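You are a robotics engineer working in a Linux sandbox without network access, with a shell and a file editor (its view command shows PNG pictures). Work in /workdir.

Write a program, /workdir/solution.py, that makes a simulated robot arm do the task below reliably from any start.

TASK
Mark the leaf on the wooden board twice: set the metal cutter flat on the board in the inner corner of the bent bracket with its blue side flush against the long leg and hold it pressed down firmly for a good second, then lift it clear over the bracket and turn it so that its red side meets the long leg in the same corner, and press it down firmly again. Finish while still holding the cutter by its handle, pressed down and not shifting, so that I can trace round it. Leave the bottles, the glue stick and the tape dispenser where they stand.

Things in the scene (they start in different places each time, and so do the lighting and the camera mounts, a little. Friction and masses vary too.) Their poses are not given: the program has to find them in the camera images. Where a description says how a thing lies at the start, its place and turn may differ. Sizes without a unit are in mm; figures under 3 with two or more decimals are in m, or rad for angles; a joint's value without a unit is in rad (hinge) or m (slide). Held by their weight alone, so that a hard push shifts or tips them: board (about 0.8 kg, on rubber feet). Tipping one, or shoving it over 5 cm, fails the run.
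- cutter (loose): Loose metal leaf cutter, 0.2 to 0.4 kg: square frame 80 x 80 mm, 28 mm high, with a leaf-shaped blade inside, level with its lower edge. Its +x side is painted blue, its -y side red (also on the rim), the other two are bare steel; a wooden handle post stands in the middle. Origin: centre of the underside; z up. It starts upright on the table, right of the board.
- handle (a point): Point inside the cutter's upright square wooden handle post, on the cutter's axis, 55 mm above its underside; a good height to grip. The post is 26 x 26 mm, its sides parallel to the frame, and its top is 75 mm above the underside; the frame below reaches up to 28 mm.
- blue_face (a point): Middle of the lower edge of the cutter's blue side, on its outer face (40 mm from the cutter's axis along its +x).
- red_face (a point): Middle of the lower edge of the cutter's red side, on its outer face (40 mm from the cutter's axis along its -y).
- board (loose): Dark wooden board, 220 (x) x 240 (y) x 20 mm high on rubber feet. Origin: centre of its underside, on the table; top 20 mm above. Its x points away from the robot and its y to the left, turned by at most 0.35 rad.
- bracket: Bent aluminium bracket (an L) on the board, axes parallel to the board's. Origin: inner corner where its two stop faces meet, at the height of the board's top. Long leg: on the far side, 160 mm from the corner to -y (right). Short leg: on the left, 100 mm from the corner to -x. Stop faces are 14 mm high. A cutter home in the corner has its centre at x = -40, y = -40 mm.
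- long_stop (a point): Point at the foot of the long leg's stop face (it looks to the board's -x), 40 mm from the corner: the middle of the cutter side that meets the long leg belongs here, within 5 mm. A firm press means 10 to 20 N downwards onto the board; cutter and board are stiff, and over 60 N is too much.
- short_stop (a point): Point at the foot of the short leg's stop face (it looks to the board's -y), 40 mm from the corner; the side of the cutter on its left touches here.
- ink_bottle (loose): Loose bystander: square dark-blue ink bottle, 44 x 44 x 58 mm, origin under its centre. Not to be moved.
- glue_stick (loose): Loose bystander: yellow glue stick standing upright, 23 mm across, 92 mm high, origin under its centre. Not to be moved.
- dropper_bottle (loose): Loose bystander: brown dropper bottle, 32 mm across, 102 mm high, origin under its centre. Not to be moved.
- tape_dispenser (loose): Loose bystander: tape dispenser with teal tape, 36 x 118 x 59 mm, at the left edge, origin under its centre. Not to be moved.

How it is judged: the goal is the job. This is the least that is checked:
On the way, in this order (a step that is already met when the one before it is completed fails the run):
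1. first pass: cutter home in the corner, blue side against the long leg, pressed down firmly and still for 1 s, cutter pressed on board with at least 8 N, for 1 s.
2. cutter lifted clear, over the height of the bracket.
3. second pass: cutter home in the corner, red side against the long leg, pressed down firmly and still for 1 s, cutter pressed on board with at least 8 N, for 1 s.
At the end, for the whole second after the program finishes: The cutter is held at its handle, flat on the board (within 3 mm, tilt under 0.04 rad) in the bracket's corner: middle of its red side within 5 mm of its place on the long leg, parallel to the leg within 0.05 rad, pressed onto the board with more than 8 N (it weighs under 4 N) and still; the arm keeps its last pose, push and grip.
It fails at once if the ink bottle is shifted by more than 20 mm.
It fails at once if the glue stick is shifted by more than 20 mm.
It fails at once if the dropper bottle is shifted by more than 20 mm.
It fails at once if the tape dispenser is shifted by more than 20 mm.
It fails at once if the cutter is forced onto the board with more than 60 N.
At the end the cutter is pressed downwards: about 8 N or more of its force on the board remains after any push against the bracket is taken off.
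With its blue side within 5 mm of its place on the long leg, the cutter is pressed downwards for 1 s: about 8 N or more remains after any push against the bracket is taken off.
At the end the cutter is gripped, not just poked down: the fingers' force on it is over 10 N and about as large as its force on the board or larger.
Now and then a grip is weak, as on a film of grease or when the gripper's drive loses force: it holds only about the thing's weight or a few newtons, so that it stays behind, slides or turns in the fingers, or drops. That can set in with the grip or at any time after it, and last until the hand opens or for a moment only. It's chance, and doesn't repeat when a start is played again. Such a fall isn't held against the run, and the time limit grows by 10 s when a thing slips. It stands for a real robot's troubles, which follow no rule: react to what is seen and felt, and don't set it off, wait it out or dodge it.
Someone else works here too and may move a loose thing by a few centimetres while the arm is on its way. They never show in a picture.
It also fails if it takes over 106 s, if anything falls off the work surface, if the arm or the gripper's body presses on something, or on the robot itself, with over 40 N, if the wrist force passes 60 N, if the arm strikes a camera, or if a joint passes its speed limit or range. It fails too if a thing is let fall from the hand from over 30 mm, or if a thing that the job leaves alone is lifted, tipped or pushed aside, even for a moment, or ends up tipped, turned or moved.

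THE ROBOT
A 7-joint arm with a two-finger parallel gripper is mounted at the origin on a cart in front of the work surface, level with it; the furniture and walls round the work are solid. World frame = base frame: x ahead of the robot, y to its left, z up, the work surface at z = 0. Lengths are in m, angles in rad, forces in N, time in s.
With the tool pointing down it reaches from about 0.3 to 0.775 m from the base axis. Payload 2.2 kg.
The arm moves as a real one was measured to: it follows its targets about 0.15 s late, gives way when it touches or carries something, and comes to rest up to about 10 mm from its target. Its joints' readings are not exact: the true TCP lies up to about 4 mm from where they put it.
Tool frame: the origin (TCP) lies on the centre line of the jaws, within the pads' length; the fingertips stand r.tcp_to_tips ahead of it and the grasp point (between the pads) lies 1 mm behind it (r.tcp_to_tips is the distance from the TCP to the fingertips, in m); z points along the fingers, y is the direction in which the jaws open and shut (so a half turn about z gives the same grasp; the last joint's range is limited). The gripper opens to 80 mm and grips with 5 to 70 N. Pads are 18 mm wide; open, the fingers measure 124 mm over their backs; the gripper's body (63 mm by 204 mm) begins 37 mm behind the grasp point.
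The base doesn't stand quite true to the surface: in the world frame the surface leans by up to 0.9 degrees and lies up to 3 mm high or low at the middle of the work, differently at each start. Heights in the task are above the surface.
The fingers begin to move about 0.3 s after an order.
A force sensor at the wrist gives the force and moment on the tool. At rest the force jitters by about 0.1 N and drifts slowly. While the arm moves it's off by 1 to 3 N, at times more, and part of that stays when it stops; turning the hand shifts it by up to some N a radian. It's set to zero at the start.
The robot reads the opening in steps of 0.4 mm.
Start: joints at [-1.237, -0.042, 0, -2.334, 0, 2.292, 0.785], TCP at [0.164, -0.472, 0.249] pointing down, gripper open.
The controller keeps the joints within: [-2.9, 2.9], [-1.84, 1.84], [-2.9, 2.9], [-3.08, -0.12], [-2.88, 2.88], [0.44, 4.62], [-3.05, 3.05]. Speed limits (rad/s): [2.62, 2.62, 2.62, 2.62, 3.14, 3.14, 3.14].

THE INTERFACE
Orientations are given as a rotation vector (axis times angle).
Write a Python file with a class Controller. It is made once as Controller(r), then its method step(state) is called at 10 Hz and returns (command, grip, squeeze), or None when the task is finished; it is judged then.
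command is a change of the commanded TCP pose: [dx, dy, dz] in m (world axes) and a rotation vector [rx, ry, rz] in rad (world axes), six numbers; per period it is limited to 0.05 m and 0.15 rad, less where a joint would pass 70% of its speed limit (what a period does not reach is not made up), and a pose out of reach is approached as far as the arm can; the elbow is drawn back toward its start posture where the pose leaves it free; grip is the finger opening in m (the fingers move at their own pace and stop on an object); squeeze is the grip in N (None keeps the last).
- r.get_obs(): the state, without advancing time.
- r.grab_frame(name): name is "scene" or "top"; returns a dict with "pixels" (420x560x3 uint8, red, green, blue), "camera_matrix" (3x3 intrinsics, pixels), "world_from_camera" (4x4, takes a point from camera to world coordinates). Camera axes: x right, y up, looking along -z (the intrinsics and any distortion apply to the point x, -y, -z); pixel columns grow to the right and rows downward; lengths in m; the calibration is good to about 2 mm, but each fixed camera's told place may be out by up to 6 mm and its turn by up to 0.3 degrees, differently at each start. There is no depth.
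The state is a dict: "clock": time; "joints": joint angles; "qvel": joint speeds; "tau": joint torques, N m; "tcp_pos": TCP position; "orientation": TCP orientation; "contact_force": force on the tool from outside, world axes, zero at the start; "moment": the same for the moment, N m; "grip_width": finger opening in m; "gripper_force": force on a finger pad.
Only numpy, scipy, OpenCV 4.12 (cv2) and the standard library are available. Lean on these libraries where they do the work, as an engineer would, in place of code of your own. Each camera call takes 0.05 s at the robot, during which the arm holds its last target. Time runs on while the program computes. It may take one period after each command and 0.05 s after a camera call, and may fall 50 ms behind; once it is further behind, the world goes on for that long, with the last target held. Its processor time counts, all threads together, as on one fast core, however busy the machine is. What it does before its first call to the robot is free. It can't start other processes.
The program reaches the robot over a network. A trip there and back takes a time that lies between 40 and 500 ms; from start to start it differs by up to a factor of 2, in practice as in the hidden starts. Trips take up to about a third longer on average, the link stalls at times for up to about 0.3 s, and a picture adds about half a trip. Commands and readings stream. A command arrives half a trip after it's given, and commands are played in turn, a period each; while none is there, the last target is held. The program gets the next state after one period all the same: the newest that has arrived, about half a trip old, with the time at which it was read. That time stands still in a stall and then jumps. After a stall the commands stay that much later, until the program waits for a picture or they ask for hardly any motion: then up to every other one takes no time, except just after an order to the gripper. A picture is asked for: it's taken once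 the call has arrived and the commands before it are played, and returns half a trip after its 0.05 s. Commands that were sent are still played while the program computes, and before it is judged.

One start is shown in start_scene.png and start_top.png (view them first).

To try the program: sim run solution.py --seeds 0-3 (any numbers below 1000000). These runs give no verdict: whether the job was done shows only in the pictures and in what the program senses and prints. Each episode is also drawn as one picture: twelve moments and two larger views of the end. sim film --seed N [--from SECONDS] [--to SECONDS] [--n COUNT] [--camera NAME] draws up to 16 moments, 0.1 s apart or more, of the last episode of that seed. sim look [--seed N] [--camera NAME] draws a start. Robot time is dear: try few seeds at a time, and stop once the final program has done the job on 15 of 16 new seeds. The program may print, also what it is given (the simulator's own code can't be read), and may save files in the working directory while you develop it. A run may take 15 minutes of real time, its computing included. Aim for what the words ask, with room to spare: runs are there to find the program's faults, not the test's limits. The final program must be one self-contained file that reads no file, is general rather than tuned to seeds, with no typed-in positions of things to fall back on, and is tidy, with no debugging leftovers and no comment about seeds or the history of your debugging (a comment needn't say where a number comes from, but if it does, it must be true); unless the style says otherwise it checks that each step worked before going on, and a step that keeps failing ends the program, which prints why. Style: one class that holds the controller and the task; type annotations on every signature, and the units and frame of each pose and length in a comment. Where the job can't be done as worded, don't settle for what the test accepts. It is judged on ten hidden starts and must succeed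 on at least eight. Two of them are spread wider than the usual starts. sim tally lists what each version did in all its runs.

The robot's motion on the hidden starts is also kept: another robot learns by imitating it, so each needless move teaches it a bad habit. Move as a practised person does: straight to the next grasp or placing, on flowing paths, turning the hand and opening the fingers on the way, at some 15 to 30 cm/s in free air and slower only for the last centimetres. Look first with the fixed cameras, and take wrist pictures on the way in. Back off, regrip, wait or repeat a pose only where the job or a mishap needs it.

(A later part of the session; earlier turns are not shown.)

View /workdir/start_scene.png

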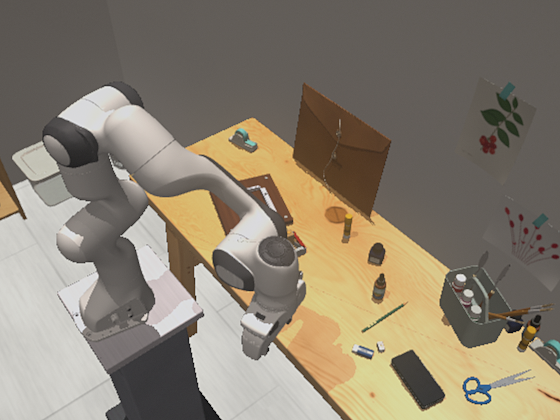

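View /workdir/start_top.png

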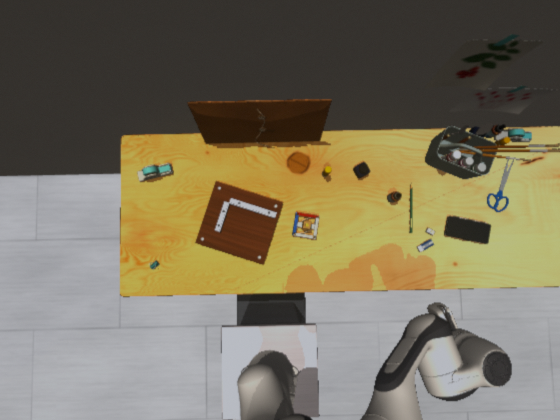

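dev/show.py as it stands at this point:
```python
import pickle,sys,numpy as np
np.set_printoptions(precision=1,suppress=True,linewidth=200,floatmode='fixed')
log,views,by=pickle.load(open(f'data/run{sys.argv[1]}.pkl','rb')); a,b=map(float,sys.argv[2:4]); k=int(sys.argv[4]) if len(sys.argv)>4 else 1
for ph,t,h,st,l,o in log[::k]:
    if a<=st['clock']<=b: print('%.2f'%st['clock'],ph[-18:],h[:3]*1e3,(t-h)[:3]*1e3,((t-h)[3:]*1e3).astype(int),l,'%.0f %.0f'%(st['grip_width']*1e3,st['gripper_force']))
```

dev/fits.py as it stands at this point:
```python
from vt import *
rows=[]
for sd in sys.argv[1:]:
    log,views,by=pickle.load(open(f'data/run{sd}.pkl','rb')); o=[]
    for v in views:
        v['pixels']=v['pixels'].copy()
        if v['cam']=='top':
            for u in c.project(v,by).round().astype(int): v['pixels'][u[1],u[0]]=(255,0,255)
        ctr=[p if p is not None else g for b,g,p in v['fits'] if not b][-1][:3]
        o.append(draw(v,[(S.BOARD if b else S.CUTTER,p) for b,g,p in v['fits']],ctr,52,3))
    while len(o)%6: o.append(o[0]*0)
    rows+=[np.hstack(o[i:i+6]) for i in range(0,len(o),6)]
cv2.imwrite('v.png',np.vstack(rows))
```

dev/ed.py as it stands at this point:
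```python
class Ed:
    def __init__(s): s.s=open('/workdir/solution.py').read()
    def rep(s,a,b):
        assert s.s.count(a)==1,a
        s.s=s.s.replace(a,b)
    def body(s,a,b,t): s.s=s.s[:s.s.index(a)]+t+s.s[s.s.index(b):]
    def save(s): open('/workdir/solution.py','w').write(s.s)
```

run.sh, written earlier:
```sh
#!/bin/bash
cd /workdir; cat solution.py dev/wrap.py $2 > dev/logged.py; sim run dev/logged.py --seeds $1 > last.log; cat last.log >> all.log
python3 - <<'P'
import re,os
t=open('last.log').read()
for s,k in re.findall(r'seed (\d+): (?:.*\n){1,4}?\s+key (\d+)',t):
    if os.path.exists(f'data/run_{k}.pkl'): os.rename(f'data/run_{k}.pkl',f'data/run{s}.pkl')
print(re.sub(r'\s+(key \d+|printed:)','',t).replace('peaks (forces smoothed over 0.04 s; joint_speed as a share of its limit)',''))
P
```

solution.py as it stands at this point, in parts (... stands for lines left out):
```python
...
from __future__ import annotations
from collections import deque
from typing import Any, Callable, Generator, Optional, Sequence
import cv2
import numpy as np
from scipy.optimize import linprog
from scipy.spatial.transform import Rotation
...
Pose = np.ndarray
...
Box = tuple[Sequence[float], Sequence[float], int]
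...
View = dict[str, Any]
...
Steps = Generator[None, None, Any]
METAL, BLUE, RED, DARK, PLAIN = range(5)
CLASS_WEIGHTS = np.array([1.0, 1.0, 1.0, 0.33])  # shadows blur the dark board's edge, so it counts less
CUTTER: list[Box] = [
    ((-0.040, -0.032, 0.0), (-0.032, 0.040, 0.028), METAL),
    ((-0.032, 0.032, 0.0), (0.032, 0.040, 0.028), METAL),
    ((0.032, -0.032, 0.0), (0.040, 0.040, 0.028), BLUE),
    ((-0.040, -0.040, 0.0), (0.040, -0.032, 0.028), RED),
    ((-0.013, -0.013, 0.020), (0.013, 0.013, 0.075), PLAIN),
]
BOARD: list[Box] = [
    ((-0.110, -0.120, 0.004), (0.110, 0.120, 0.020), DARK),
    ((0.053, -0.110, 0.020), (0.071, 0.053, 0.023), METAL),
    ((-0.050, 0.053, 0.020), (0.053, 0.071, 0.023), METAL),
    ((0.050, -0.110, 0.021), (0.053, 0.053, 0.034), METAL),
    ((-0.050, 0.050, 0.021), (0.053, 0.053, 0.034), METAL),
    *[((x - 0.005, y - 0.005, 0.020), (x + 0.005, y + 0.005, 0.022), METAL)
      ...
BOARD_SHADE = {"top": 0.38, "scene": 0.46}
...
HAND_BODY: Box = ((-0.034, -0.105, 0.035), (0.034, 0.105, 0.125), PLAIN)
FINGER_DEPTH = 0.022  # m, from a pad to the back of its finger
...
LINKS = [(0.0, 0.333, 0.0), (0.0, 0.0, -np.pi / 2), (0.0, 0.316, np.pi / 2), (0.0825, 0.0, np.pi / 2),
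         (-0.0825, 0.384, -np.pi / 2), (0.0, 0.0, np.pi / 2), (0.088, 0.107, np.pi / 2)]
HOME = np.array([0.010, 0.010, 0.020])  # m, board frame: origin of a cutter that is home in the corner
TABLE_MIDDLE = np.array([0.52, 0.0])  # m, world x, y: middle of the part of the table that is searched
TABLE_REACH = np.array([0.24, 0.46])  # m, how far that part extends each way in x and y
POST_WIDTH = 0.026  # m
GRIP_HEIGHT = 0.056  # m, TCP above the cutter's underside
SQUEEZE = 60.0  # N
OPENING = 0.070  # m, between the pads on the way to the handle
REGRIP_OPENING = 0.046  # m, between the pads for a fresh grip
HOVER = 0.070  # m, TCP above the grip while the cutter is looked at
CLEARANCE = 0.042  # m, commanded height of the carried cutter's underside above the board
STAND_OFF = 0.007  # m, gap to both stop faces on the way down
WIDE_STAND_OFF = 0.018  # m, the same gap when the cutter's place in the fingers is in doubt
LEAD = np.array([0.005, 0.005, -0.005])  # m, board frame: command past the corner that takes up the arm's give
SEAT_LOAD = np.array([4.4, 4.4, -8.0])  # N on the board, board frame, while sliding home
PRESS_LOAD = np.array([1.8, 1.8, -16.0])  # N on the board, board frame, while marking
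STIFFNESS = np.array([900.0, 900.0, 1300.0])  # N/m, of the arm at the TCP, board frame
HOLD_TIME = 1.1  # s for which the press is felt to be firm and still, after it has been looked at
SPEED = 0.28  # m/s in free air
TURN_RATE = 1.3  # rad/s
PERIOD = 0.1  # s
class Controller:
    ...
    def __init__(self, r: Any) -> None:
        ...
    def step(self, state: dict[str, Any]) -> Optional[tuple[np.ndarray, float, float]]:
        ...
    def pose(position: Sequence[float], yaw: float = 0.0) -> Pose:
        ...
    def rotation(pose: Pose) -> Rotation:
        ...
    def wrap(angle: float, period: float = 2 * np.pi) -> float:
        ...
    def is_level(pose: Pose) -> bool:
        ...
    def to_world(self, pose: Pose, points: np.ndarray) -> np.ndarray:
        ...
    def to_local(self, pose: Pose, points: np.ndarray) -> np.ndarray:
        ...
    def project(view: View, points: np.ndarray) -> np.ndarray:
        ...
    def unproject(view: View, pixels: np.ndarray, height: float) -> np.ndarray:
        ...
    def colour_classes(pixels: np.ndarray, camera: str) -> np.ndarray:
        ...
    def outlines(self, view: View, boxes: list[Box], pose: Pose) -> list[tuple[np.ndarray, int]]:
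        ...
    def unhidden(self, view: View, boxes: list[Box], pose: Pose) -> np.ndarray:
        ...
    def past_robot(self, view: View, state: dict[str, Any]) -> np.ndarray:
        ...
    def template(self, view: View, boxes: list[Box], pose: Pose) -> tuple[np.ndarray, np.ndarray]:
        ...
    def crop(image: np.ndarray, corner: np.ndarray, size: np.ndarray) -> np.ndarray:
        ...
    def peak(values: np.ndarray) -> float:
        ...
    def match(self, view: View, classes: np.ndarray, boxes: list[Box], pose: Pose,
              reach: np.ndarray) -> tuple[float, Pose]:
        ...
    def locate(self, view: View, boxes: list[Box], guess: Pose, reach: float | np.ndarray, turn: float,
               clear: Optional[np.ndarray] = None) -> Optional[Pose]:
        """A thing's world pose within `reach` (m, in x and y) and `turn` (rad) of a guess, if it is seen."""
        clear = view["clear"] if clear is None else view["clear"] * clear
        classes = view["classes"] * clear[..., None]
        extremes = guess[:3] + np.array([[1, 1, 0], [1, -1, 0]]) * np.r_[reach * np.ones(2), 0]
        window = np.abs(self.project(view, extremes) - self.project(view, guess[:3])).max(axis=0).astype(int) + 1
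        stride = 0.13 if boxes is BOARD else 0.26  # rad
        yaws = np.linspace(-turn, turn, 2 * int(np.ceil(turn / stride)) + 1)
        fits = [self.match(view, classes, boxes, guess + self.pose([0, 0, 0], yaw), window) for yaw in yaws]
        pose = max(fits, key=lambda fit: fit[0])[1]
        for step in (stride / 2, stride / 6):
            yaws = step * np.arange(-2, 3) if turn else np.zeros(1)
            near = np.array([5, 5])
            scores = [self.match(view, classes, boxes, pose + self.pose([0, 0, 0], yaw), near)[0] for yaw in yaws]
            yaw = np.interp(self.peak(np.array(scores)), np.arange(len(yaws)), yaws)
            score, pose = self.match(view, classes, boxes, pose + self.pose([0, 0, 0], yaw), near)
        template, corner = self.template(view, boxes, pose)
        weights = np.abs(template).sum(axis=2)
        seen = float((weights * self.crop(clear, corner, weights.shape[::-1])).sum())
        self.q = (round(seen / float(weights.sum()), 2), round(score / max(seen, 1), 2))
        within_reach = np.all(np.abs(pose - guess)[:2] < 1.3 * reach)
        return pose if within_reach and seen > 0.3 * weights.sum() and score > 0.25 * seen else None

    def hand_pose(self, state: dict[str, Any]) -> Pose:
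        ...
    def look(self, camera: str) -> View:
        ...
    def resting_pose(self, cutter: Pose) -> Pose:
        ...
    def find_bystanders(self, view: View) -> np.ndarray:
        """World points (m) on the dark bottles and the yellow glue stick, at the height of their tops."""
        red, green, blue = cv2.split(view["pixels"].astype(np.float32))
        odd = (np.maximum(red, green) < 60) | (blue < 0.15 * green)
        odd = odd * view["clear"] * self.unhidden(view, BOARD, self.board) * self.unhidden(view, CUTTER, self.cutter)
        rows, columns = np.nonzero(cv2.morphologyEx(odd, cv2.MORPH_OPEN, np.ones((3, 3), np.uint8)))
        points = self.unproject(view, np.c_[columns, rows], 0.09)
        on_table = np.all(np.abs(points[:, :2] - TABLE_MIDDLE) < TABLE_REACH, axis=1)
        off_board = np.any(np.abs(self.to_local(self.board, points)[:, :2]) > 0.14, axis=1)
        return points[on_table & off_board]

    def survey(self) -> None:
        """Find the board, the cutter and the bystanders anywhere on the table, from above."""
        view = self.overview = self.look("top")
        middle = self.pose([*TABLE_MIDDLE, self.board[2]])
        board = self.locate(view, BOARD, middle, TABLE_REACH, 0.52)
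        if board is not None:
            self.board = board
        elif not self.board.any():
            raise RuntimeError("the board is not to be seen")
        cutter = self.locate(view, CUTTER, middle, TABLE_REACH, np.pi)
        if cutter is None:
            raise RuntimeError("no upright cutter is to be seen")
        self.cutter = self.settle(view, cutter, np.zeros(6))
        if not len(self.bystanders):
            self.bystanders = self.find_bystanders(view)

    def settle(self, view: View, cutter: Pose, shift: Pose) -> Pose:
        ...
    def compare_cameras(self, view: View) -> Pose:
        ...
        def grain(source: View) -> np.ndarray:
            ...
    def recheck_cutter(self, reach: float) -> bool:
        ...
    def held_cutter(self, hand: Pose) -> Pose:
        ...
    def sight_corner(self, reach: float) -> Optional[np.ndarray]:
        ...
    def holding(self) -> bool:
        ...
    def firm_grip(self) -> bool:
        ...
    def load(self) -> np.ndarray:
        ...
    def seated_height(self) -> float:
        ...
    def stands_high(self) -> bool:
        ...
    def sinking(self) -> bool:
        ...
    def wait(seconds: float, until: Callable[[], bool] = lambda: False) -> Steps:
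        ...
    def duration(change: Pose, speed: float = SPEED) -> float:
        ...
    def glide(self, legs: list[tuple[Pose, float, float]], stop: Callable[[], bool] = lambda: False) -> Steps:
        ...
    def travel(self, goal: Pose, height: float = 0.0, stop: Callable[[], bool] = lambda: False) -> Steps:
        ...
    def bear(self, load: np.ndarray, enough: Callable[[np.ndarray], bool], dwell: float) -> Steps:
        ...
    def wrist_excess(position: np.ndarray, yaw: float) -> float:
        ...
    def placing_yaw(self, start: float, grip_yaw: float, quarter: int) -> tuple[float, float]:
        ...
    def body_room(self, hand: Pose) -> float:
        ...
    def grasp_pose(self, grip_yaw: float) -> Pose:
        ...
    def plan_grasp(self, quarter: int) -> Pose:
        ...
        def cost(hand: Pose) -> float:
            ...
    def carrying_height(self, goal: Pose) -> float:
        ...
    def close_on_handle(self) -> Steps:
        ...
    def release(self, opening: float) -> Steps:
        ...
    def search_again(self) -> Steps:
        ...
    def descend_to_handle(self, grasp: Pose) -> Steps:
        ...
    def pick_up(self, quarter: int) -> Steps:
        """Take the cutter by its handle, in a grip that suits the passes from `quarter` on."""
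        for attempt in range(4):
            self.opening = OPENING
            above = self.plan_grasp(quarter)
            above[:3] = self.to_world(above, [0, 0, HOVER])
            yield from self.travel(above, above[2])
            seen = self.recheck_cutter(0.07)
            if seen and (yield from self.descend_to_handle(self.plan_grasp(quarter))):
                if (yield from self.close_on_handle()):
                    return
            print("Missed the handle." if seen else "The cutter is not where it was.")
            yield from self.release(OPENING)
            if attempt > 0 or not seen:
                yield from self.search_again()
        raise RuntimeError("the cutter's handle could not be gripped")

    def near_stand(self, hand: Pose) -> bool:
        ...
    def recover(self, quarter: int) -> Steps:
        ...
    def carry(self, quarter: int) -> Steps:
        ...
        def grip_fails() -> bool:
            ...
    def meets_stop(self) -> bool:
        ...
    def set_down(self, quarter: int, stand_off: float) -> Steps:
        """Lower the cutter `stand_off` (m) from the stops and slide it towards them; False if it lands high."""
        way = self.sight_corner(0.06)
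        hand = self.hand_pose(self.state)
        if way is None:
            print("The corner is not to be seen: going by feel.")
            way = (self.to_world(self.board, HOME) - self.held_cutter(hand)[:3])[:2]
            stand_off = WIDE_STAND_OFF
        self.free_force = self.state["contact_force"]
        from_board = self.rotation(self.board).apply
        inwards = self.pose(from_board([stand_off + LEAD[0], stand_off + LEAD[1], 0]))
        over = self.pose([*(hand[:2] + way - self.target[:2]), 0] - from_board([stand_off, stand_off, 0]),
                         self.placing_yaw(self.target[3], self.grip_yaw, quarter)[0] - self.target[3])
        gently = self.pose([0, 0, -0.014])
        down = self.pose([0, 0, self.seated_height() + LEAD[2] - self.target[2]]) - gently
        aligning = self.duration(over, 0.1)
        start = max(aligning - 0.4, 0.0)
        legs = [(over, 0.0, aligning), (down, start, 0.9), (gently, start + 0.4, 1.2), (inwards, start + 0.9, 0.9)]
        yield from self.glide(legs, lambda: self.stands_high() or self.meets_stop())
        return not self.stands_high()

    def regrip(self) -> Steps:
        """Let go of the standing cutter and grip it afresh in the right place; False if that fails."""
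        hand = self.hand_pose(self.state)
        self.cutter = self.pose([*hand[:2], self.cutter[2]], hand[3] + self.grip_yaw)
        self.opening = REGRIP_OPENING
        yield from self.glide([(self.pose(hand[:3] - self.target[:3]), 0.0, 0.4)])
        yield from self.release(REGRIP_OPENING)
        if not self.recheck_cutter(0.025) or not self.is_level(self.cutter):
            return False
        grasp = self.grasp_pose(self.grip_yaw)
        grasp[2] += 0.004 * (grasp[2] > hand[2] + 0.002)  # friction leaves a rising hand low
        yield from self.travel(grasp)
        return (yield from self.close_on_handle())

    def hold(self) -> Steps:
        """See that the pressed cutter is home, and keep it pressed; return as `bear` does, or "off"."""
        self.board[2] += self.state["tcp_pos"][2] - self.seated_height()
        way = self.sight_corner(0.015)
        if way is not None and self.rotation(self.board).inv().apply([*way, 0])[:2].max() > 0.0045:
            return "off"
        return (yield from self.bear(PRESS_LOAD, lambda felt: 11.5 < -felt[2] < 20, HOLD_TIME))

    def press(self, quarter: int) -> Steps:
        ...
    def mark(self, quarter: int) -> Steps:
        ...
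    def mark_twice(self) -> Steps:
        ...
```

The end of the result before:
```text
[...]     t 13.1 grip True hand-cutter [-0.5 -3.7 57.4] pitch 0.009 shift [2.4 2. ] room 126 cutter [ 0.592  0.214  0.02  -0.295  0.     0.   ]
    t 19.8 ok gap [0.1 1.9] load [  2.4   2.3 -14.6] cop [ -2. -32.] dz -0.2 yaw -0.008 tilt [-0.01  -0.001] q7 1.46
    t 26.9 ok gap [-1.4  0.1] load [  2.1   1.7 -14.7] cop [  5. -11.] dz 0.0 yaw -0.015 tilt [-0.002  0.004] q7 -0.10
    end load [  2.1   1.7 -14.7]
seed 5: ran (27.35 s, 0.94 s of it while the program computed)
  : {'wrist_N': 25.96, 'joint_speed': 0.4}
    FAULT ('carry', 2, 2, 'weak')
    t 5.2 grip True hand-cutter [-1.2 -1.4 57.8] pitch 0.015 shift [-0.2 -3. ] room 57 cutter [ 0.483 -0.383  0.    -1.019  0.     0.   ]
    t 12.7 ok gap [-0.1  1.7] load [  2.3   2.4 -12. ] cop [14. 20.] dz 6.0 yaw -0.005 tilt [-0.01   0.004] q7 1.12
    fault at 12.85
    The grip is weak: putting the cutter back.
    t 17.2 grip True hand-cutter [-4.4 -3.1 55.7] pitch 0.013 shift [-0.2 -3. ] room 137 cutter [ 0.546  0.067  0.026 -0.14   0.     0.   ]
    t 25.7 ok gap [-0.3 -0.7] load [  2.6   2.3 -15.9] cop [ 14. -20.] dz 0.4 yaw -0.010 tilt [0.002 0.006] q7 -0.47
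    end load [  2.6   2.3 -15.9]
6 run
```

```bash
cd /workdir; python3 dev/show.py 1 25 31 | awk 'NR%2'; python3 dev/fits.py 1; grep drawn last.log
```

View /workdir/v.png

```text
25.07 ark/set_down/glide [556.6 254.6 116.0] [ -1.5 -20.0  -0.9] [ 16 -15  10] [-0.1 -0.0 -0.5] 26 60
25.27 ark/set_down/glide [557.2 253.1 115.8] [ -2.9 -21.7 -12.9] [ 14 -13   9] [-0.2 -0.3 -0.7] 26 60
25.47 ark/set_down/glide [558.1 241.9 112.4] [ -3.9 -10.5 -23.2] [15 -4  2] [ 0.3  0.4 -0.9] 26 60
25.66 ark/set_down/glide [553.5 228.8 104.5] [  0.8   2.6 -22.4] [ 15   4 -17] [0.2 0.8 0.2] 26 60
25.87 ark/set_down/glide [548.7 226.8  95.7] [  5.8   5.1 -18.2] [ 14   4 -25] [-0.2 -0.5 -0.5] 26 60
26.07 ark/set_down/glide [547.8 226.9  83.4] [10.3 11.9 -9.9] [ 13   2 -25] [-1.0  0.4 -0.3] 26 60
26.27 ark/set_down/glide [549.0 227.2  82.1] [ 15.6  24.0 -10.5] [ 12   2 -19] [ 0.7  0.2 -4.5] 26 60
26.47 ark/set_down/glide [549.6 228.5  81.7] [ 19.1  30.8 -10.3] [  9   4 -15] [ 1.5  0.8 -6.2] 26 60
26.68 ark/set_down/glide [554.5 237.9  81.2] [14.7 22.4 -9.8] [-1  3 -6] [ 2.1  1.6 -7.9] 26 60
26.88 press/regrip/glide [561.9 250.5  80.4] [ 1.9  2.0 -4.3] [-12   1   6] [ 2.3  0.2 -9.5] 26 60
27.06 press/regrip/glide [565.8 255.1  80.0] [ -7.5 -10.4   0.7] [-15   0  12] [  1.7  -0.1 -10.0] 26 60
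27.27 egrip/release/wait [566.2 255.2  80.0] [ -7.9 -10.5   0.8] [-12   0  13] [ 1.9 -1.6 -9.5] 26 60
27.89 egrip/travel/glide [562.0 243.0  76.8] [-2.8  3.4  3.5] [ 2  8 -2] [ 0.0 -0.2 -4.0] 46 0
28.15 egrip/travel/glide [561.7 242.9  76.6] [ 5.7 20.8 -1.7] [  5   7 -21] [-0.3 -0.3 -4.0] 46 0
28.35 ose_on_handle/wait [561.6 243.1  76.6] [ 6.1 21.3 -1.9] [  4   7 -21] [-0.2  0.1 -3.8] 46 0
28.55 ose_on_handle/wait [560.3 250.9  78.0] [ 7.4 13.5 -3.4] [ -5   6 -18] [ 0.3  1.3 -4.2] 46 0
28.75 ose_on_handle/wait [560.7 260.6  79.0] [ 7.0  3.8 -4.4] [-16   4 -11] [ 0.0 -0.7 -4.3] 46 0
28.96 ose_on_handle/wait [562.1 258.2  77.4] [ 5.6  6.2 -2.8] [-12   6 -13] [-0.0  0.2 -3.9] 43 0
29.15 mark/press/glide [563.8 255.6  77.7] [ 3.9  8.9 -3.3] [ -8   8 -10] [-0.7  1.2 -3.3] 26 60
29.35 mark/press/glide [563.8 255.9  77.7] [ 3.9  9.0 -4.9] [-10   8   0] [ 0.8  2.4 -4.5] 26 60
29.56 mark/press/bear [563.8 256.0  77.8] [ 5.7 10.8 -6.3] [-10   8   0] [ 0.4  2.2 -4.8] 26 60
29.74 mark/press/bear [563.8 255.9  77.7] [ 6.6 12.0 -6.8] [-9  8  0] [ 1.1  2.4 -5.7] 26 60
29.95 mark/press/bear [563.9 256.0  77.7] [ 5.9 11.2 -6.1] [-8  7  0] [ 2.4  3.3 -7.0] 26 60
30.15 mark/press/bear [564.1 256.1  77.7] [ 3.8 10.1 -4.7] [-8  8  0] [  6.1   4.3 -10.2] 26 60
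30.33 mark/press/bear [564.1 256.1  77.7] [ 0.8  7.0 -7.8] [-8  8  0] [  6.5   4.3 -10.3] 26 60
30.55 mark/press/bear [564.1 256.1  77.7] [ 0.1  6.5 -8.6] [-7  8  0] [  6.2   4.0 -10.7] 26 60
30.74 mark/press/bear [564.0 256.0  77.5] [ 1.0  7.5 -8.5] [-7  8  0] [  4.3   3.0 -10.8] 26 60
30.95 mark/press/bear [564.0 255.9  77.5] [  0.6   6.4 -10.5] [-6  8  0] [  2.7   2.8 -10.9] 26 60
seed 0 drawn, picture: /workdir/pics/film_31_0.png
seed 1 drawn, picture: /workdir/pics/film_31_1.png
seed 2 drawn, picture: /workdir/pics/film_31_2.png
seed 3 drawn, picture: /workdir/pics/film_31_3.png
seed 4 drawn, picture: /workdir/pics/film_31_4.png
seed 5 drawn, picture: /workdir/pics/film_31_5.png
```

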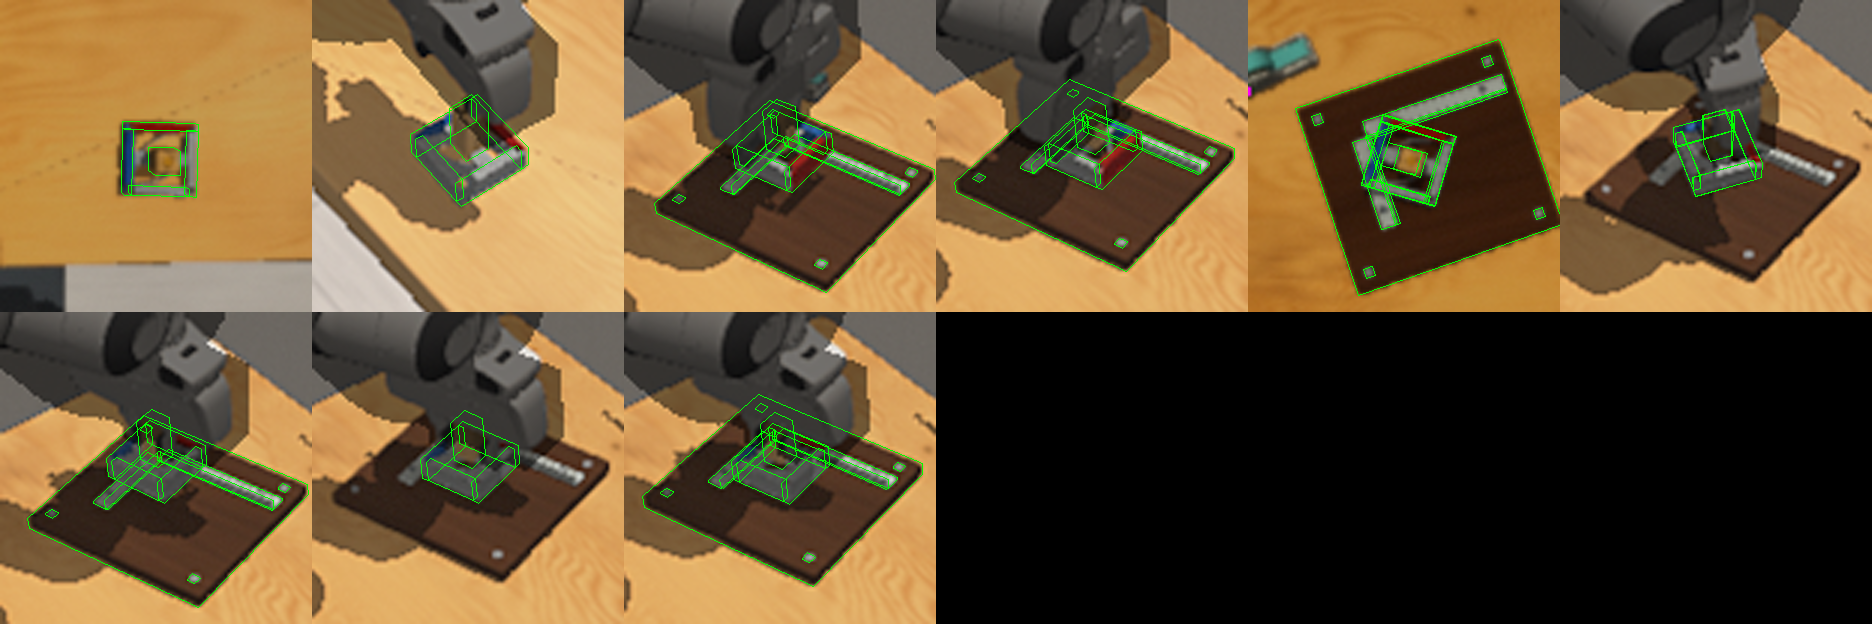

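```bash
cd /workdir; python3 - <<'E'
import sys; sys.path.insert(0,'dev')
from ed import Ed
e=Ed()
e.rep('''        self.q = (round(seen / float(weights.sum()), 2), round(score / max(seen, 1), 2))
''','')
e.rep("score > 0.25 * seen","score > 0.22 * seen")
e.rep('''False if that fails."""
        hand = self''','''False if that fails."""
        yield from self.wait(0.6, lambda: np.abs(self.state["qvel"]).max() < 0.015)
        hand = self''')
e.rep("< TABLE_REACH, axis=1)","< TABLE_REACH + [0, 0.15], axis=1)")
e.rep('''        cutter = self.locate(view, CUTTER, middle, TABLE_REACH, np.pi)
''','''        table = ((*-(TABLE_REACH + 0.03), 0.0), (*(TABLE_REACH + 0.03), 0.03), PLAIN)
        cutter = self.locate(view, CUTTER, middle, TABLE_REACH, np.pi, 1 - self.unhidden(view, [table], middle))
''')
e.rep('''        for attempt in range(4):
''','''        searched = False
        for attempt in range(4):
''')
e.rep("seen = self.recheck_cutter(0.07)\n","seen = self.recheck_cutter(0.07) or searched\n")
e.rep('''            if attempt > 0 or not seen:
''','''            searched = attempt > 0 or not seen
            if searched:
''')
e.rep('''        if way is not None and self.rotation(self.board).inv().apply([*way, 0])[:2].max() > 0.0045:
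            return "off"
''','''        if way is None:
            print("The seated cutter is not to be seen: going by feel.")
        elif (gap := self.rotation(self.board).inv().apply([*way, 0])[:2].max()) > 0.0045:
            print(f"The cutter stands {1000 * gap:.0f} mm off a stop face.")
            return "off"
''')
e.save()
E
cat > dev/inj.py <<'E'

_Logged=Controller
class Controller(_Logged):
    kind=None
    def survey(s):
        super().survey()
        if s.kind is None:
            s.kind={76072521:'grease',73683437:'hang',77067757:'blind',75212127:'hit',77541003:'edge',74454310:'miss'}[int(np.int64(s.key))] ; print('FAULT',s.kind); s.done=False; s.on=0; s.k=0
    def step(s,st):
        if s.kind=='grease' and s.on and st['gripper_force']>1: st=dict(st,gripper_force=60.)
        return super().step(st)
    def look(s,cam):
        v=super().look(cam)
        if s.kind=='grease' and s.on and s.state['gripper_force']>1: s.state=dict(s.state,gripper_force=60.)
        return v
    def sight_corner(s,r):
        w=super().sight_corner(r)
        return None if s.kind=='blind' else w
    def descend_to_handle(s,g):
        if not s.done and s.kind in('hit','miss','hang'):
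            s.done=True; g=g.copy(); g[:3]=s.to_world(g,{'hit':[0,.036,0],'miss':[.03,0,0],'hang':[0,0,.015]}[s.kind]); s.lie=s.kind=='hang'
        return (yield from super().descend_to_handle(g))
    def carry(s,q):
        if getattr(s,'lie',0): s.lie=0; s.grip_height-=.015
        return (yield from super().carry(q))
    def inject(s,out):
        if s.kind=='grease':
            if not s.done and 'set_down' in s.phase(): s.done=True; s.on=1
            if out[1]>0: s.on=0
            if s.on: return out[0],out[1],5.
        if s.kind=='edge':
            if not s.done and 'carry' in s.phase() and s.to_local(s.board,s.target[:3])[1]>-.165: s.done=True; s.on=1
            if out[1]>0: s.on=0
            if s.on: return out[0],.032,out[2]
        return out
E
dev/run.sh 0-5 dev/inj.py | grep -v -e Marked -e drawn
```

```text
seed 0: ran (29.55 s, 0.9 s of it while the program computed)
  : {'wrist_N': 16.64, 'joint_speed': 0.4}
    FAULT grease
    t 5.5 grip True hand-cutter [-1.  -2.  56.6] pitch 0.017 shift [-1.8  3.5] room 77 cutter [ 0.567 -0.155  0.    -0.152  0.     0.   ]
    t 12.8 weak gap [-0.3  0.2] load [  0.9   1.  -11.7] cop [-6. -6.] dz 5.2 yaw 0.002 tilt [-0.012  0.002] q7 1.46
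    The cutter has shifted in the fingers: gripping again.
    t 15.2 grip True hand-cutter [ 0.9 -3.1 56.1] pitch 0.015 shift [-1.8  3.5] room 146 cutter [ 0.473  0.152  0.025 -0.347  0.     0.   ]
    t 19.4 ok gap [-0.1  0.6] load [  2.2   2.  -14.4] cop [-7.  2.] dz -0.3 yaw -0.004 tilt [-0.012  0.003] q7 1.46
    t 27.9 ok gap [-0.3 -1. ] load [  3.2   2.4 -16. ] cop [ 10. -19.] dz 0.5 yaw -0.005 tilt [-0.     0.005] q7 -0.07
    end load [  3.2   2.4 -16. ]
seed 1: ran (29.87 s, 0.68 s of it while the program computed)
  : {'wrist_N': 14.75, 'joint_speed': 0.41}
    FAULT hang
    t 4.7 grip True hand-cutter [-1.1 -1.2 72.4] pitch 0.012 shift [ 5.2 -3.5] room 166 cutter [ 0.375 -0.222 -0.     1.524  0.     0.   ]
    Pass 1 did not seat: trying again.
    The cutter has shifted in the fingers: gripping again.
    t 14.3 grip True hand-cutter [ 3.5 -6.  57.1] pitch -0.005 shift [ 5.2 -3.5] room 75 cutter [0.56  0.253 0.02  0.299 0.    0.   ]
    t 21.1 ok gap [-0.2  0.2] load [  2.2   2.4 -14.3] cop [ -6. -52.] dz 0.1 yaw 0.009 tilt [-0.006  0.004] q7 2.49
    t 28.3 ok gap [1.1 0.1] load [  2.    2.3 -13. ] cop [-14.   2.] dz -0.4 yaw -0.005 tilt [0.006 0.009] q7 0.96
    end load [  2.    2.3 -13. ]
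seed 2: ran (26.78 s, 0.88 s of it while the program computed)
  : {'wrist_N': 15.61, 'joint_speed': 0.38}; upsets: ['cutter was moved 19 mm at 2.5 s']
    FAULT blind
    t 5.3 grip True hand-cutter [-1.1 -1.3 56.7] pitch 0.012 shift [-4.9  5.3] room 100 cutter [ 0.45  -0.137  0.     0.39   0.     0.   ]
    The corner is not to be seen: going by feel.
    The cutter has shifted in the fingers: gripping again.
    t 13.4 grip True hand-cutter [-3.2 -7.2 58.1] pitch 0.015 shift [-4.9  5.3] room 125 cutter [ 0.616  0.14   0.02  -0.281  0.     0.   ]
    The seated cutter is not to be seen: going by feel.
    t 17.6 ok gap [0.  1.3] load [  1.9   2.  -15. ] cop [-7. 11.] dz -0.4 yaw 0.007 tilt [-0.009  0.001] q7 1.30
    The corner is not to be seen: going by feel.
    The seated cutter is not to be seen: going by feel.
    t 25.2 ok gap [-1.2 -2.1] load [  3.9   3.7 -16.5] cop [ 11. -18.] dz 1.0 yaw 0.005 tilt [0.    0.007] q7 -0.23
    end load [  3.9   3.7 -16.5]
seed 3: ran (26.94 s, 0.82 s of it while the program computed)
  : {'wrist_N': 34.1, 'joint_speed': 0.41}; upsets: ['cutter was moved 25 mm at 1.6 s']
    FAULT hit
    t 4.9 grip False hand-cutter [ 3.2 31.8 80.5] pitch 0.000 shift [-1.8  1.9] room 52 cutter [ 0.477 -0.272 -0.    -3.251  0.     0.   ]
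    Missed the handle.
    t 9.2 grip True hand-cutter [ 0.7 -1.2 57.4] pitch -0.001 shift [-1.8  1.9] room 57 cutter [ 0.481 -0.279 -0.    -3.251  0.     0.   ]
    t 17.7 ok gap [-1.8  0.6] load [  1.8   1.7 -14.3] cop [  5. -19.] dz 5.2 yaw -0.010 tilt [-0.007  0.004] q7 -0.43
    t 25.4 ok gap [-1.7 -1.7] load [  2.6   2.2 -14.7] cop [ -4. -23.] dz -0.1 yaw -0.006 tilt [0.006 0.005] q7 -2.03
    end load [  2.6   2.2 -14.7]
seed 4: ran (27.73 s, 0.78 s of it while the program computed)
  : {'wrist_N': 15.55, 'joint_speed': 0.39}
    FAULT edge
    t 4.9 grip True hand-cutter [-1.  -0.2 57.4] pitch 0.017 shift [2.4 2. ] room 82 cutter [ 0.462 -0.329 -0.    -0.646  0.     0.   ]
    The cutter is not in the hand: fetching it.
    t 11.3 grip True hand-cutter [ 0.1 -2.8 57. ] pitch 0.010 shift [2.4 2. ] room 112 cutter [ 0.566  0.115  0.02  -0.363  0.     0.   ]
    t 19.0 ok gap [1.6 1.7] load [  2.8   2.5 -14.5] cop [ -7. -45.] dz -0.4 yaw -0.004 tilt [-0.015 -0.004] q7 1.45
    t 26.2 ok gap [-1.1 -0.3] load [  4.4   3.9 -15.1] cop [ 1. -3.] dz 0.3 yaw 0.001 tilt [-0.003  0.005] q7 -0.11
    end load [  4.4   3.9 -15.1]
seed 5: ran (28.16 s, 0.82 s of it while the program computed)
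  : {'wrist_N': 22.53, 'joint_speed': 0.4}
    FAULT miss
    t 5.3 grip False hand-cutter [28.5 -1.7 58.3] pitch 0.000 shift [-0.2 -3. ] room 26 cutter [ 0.483 -0.383  0.    -1.019  0.     0.   ]
    Missed the handle.
    t 9.9 grip True hand-cutter [-0.5 -1.4 57.7] pitch 0.013 shift [-0.2 -3. ] room 56 cutter [ 0.483 -0.383  0.    -1.019  0.     0.   ]
    t 18.9 ok gap [-0.2  1.8] load [  1.9   1.9 -15.1] cop [ 9. 23.] dz 6.0 yaw -0.006 tilt [-0.009  0.005] q7 1.11
    t 26.6 ok gap [-0.8 -1.5] load [  2.2   2.6 -14.6] cop [ 23. -10.] dz 0.7 yaw -0.009 tilt [0.003 0.005] q7 -0.45
    end load [  2.2   2.6 -14.6]
6 run
```

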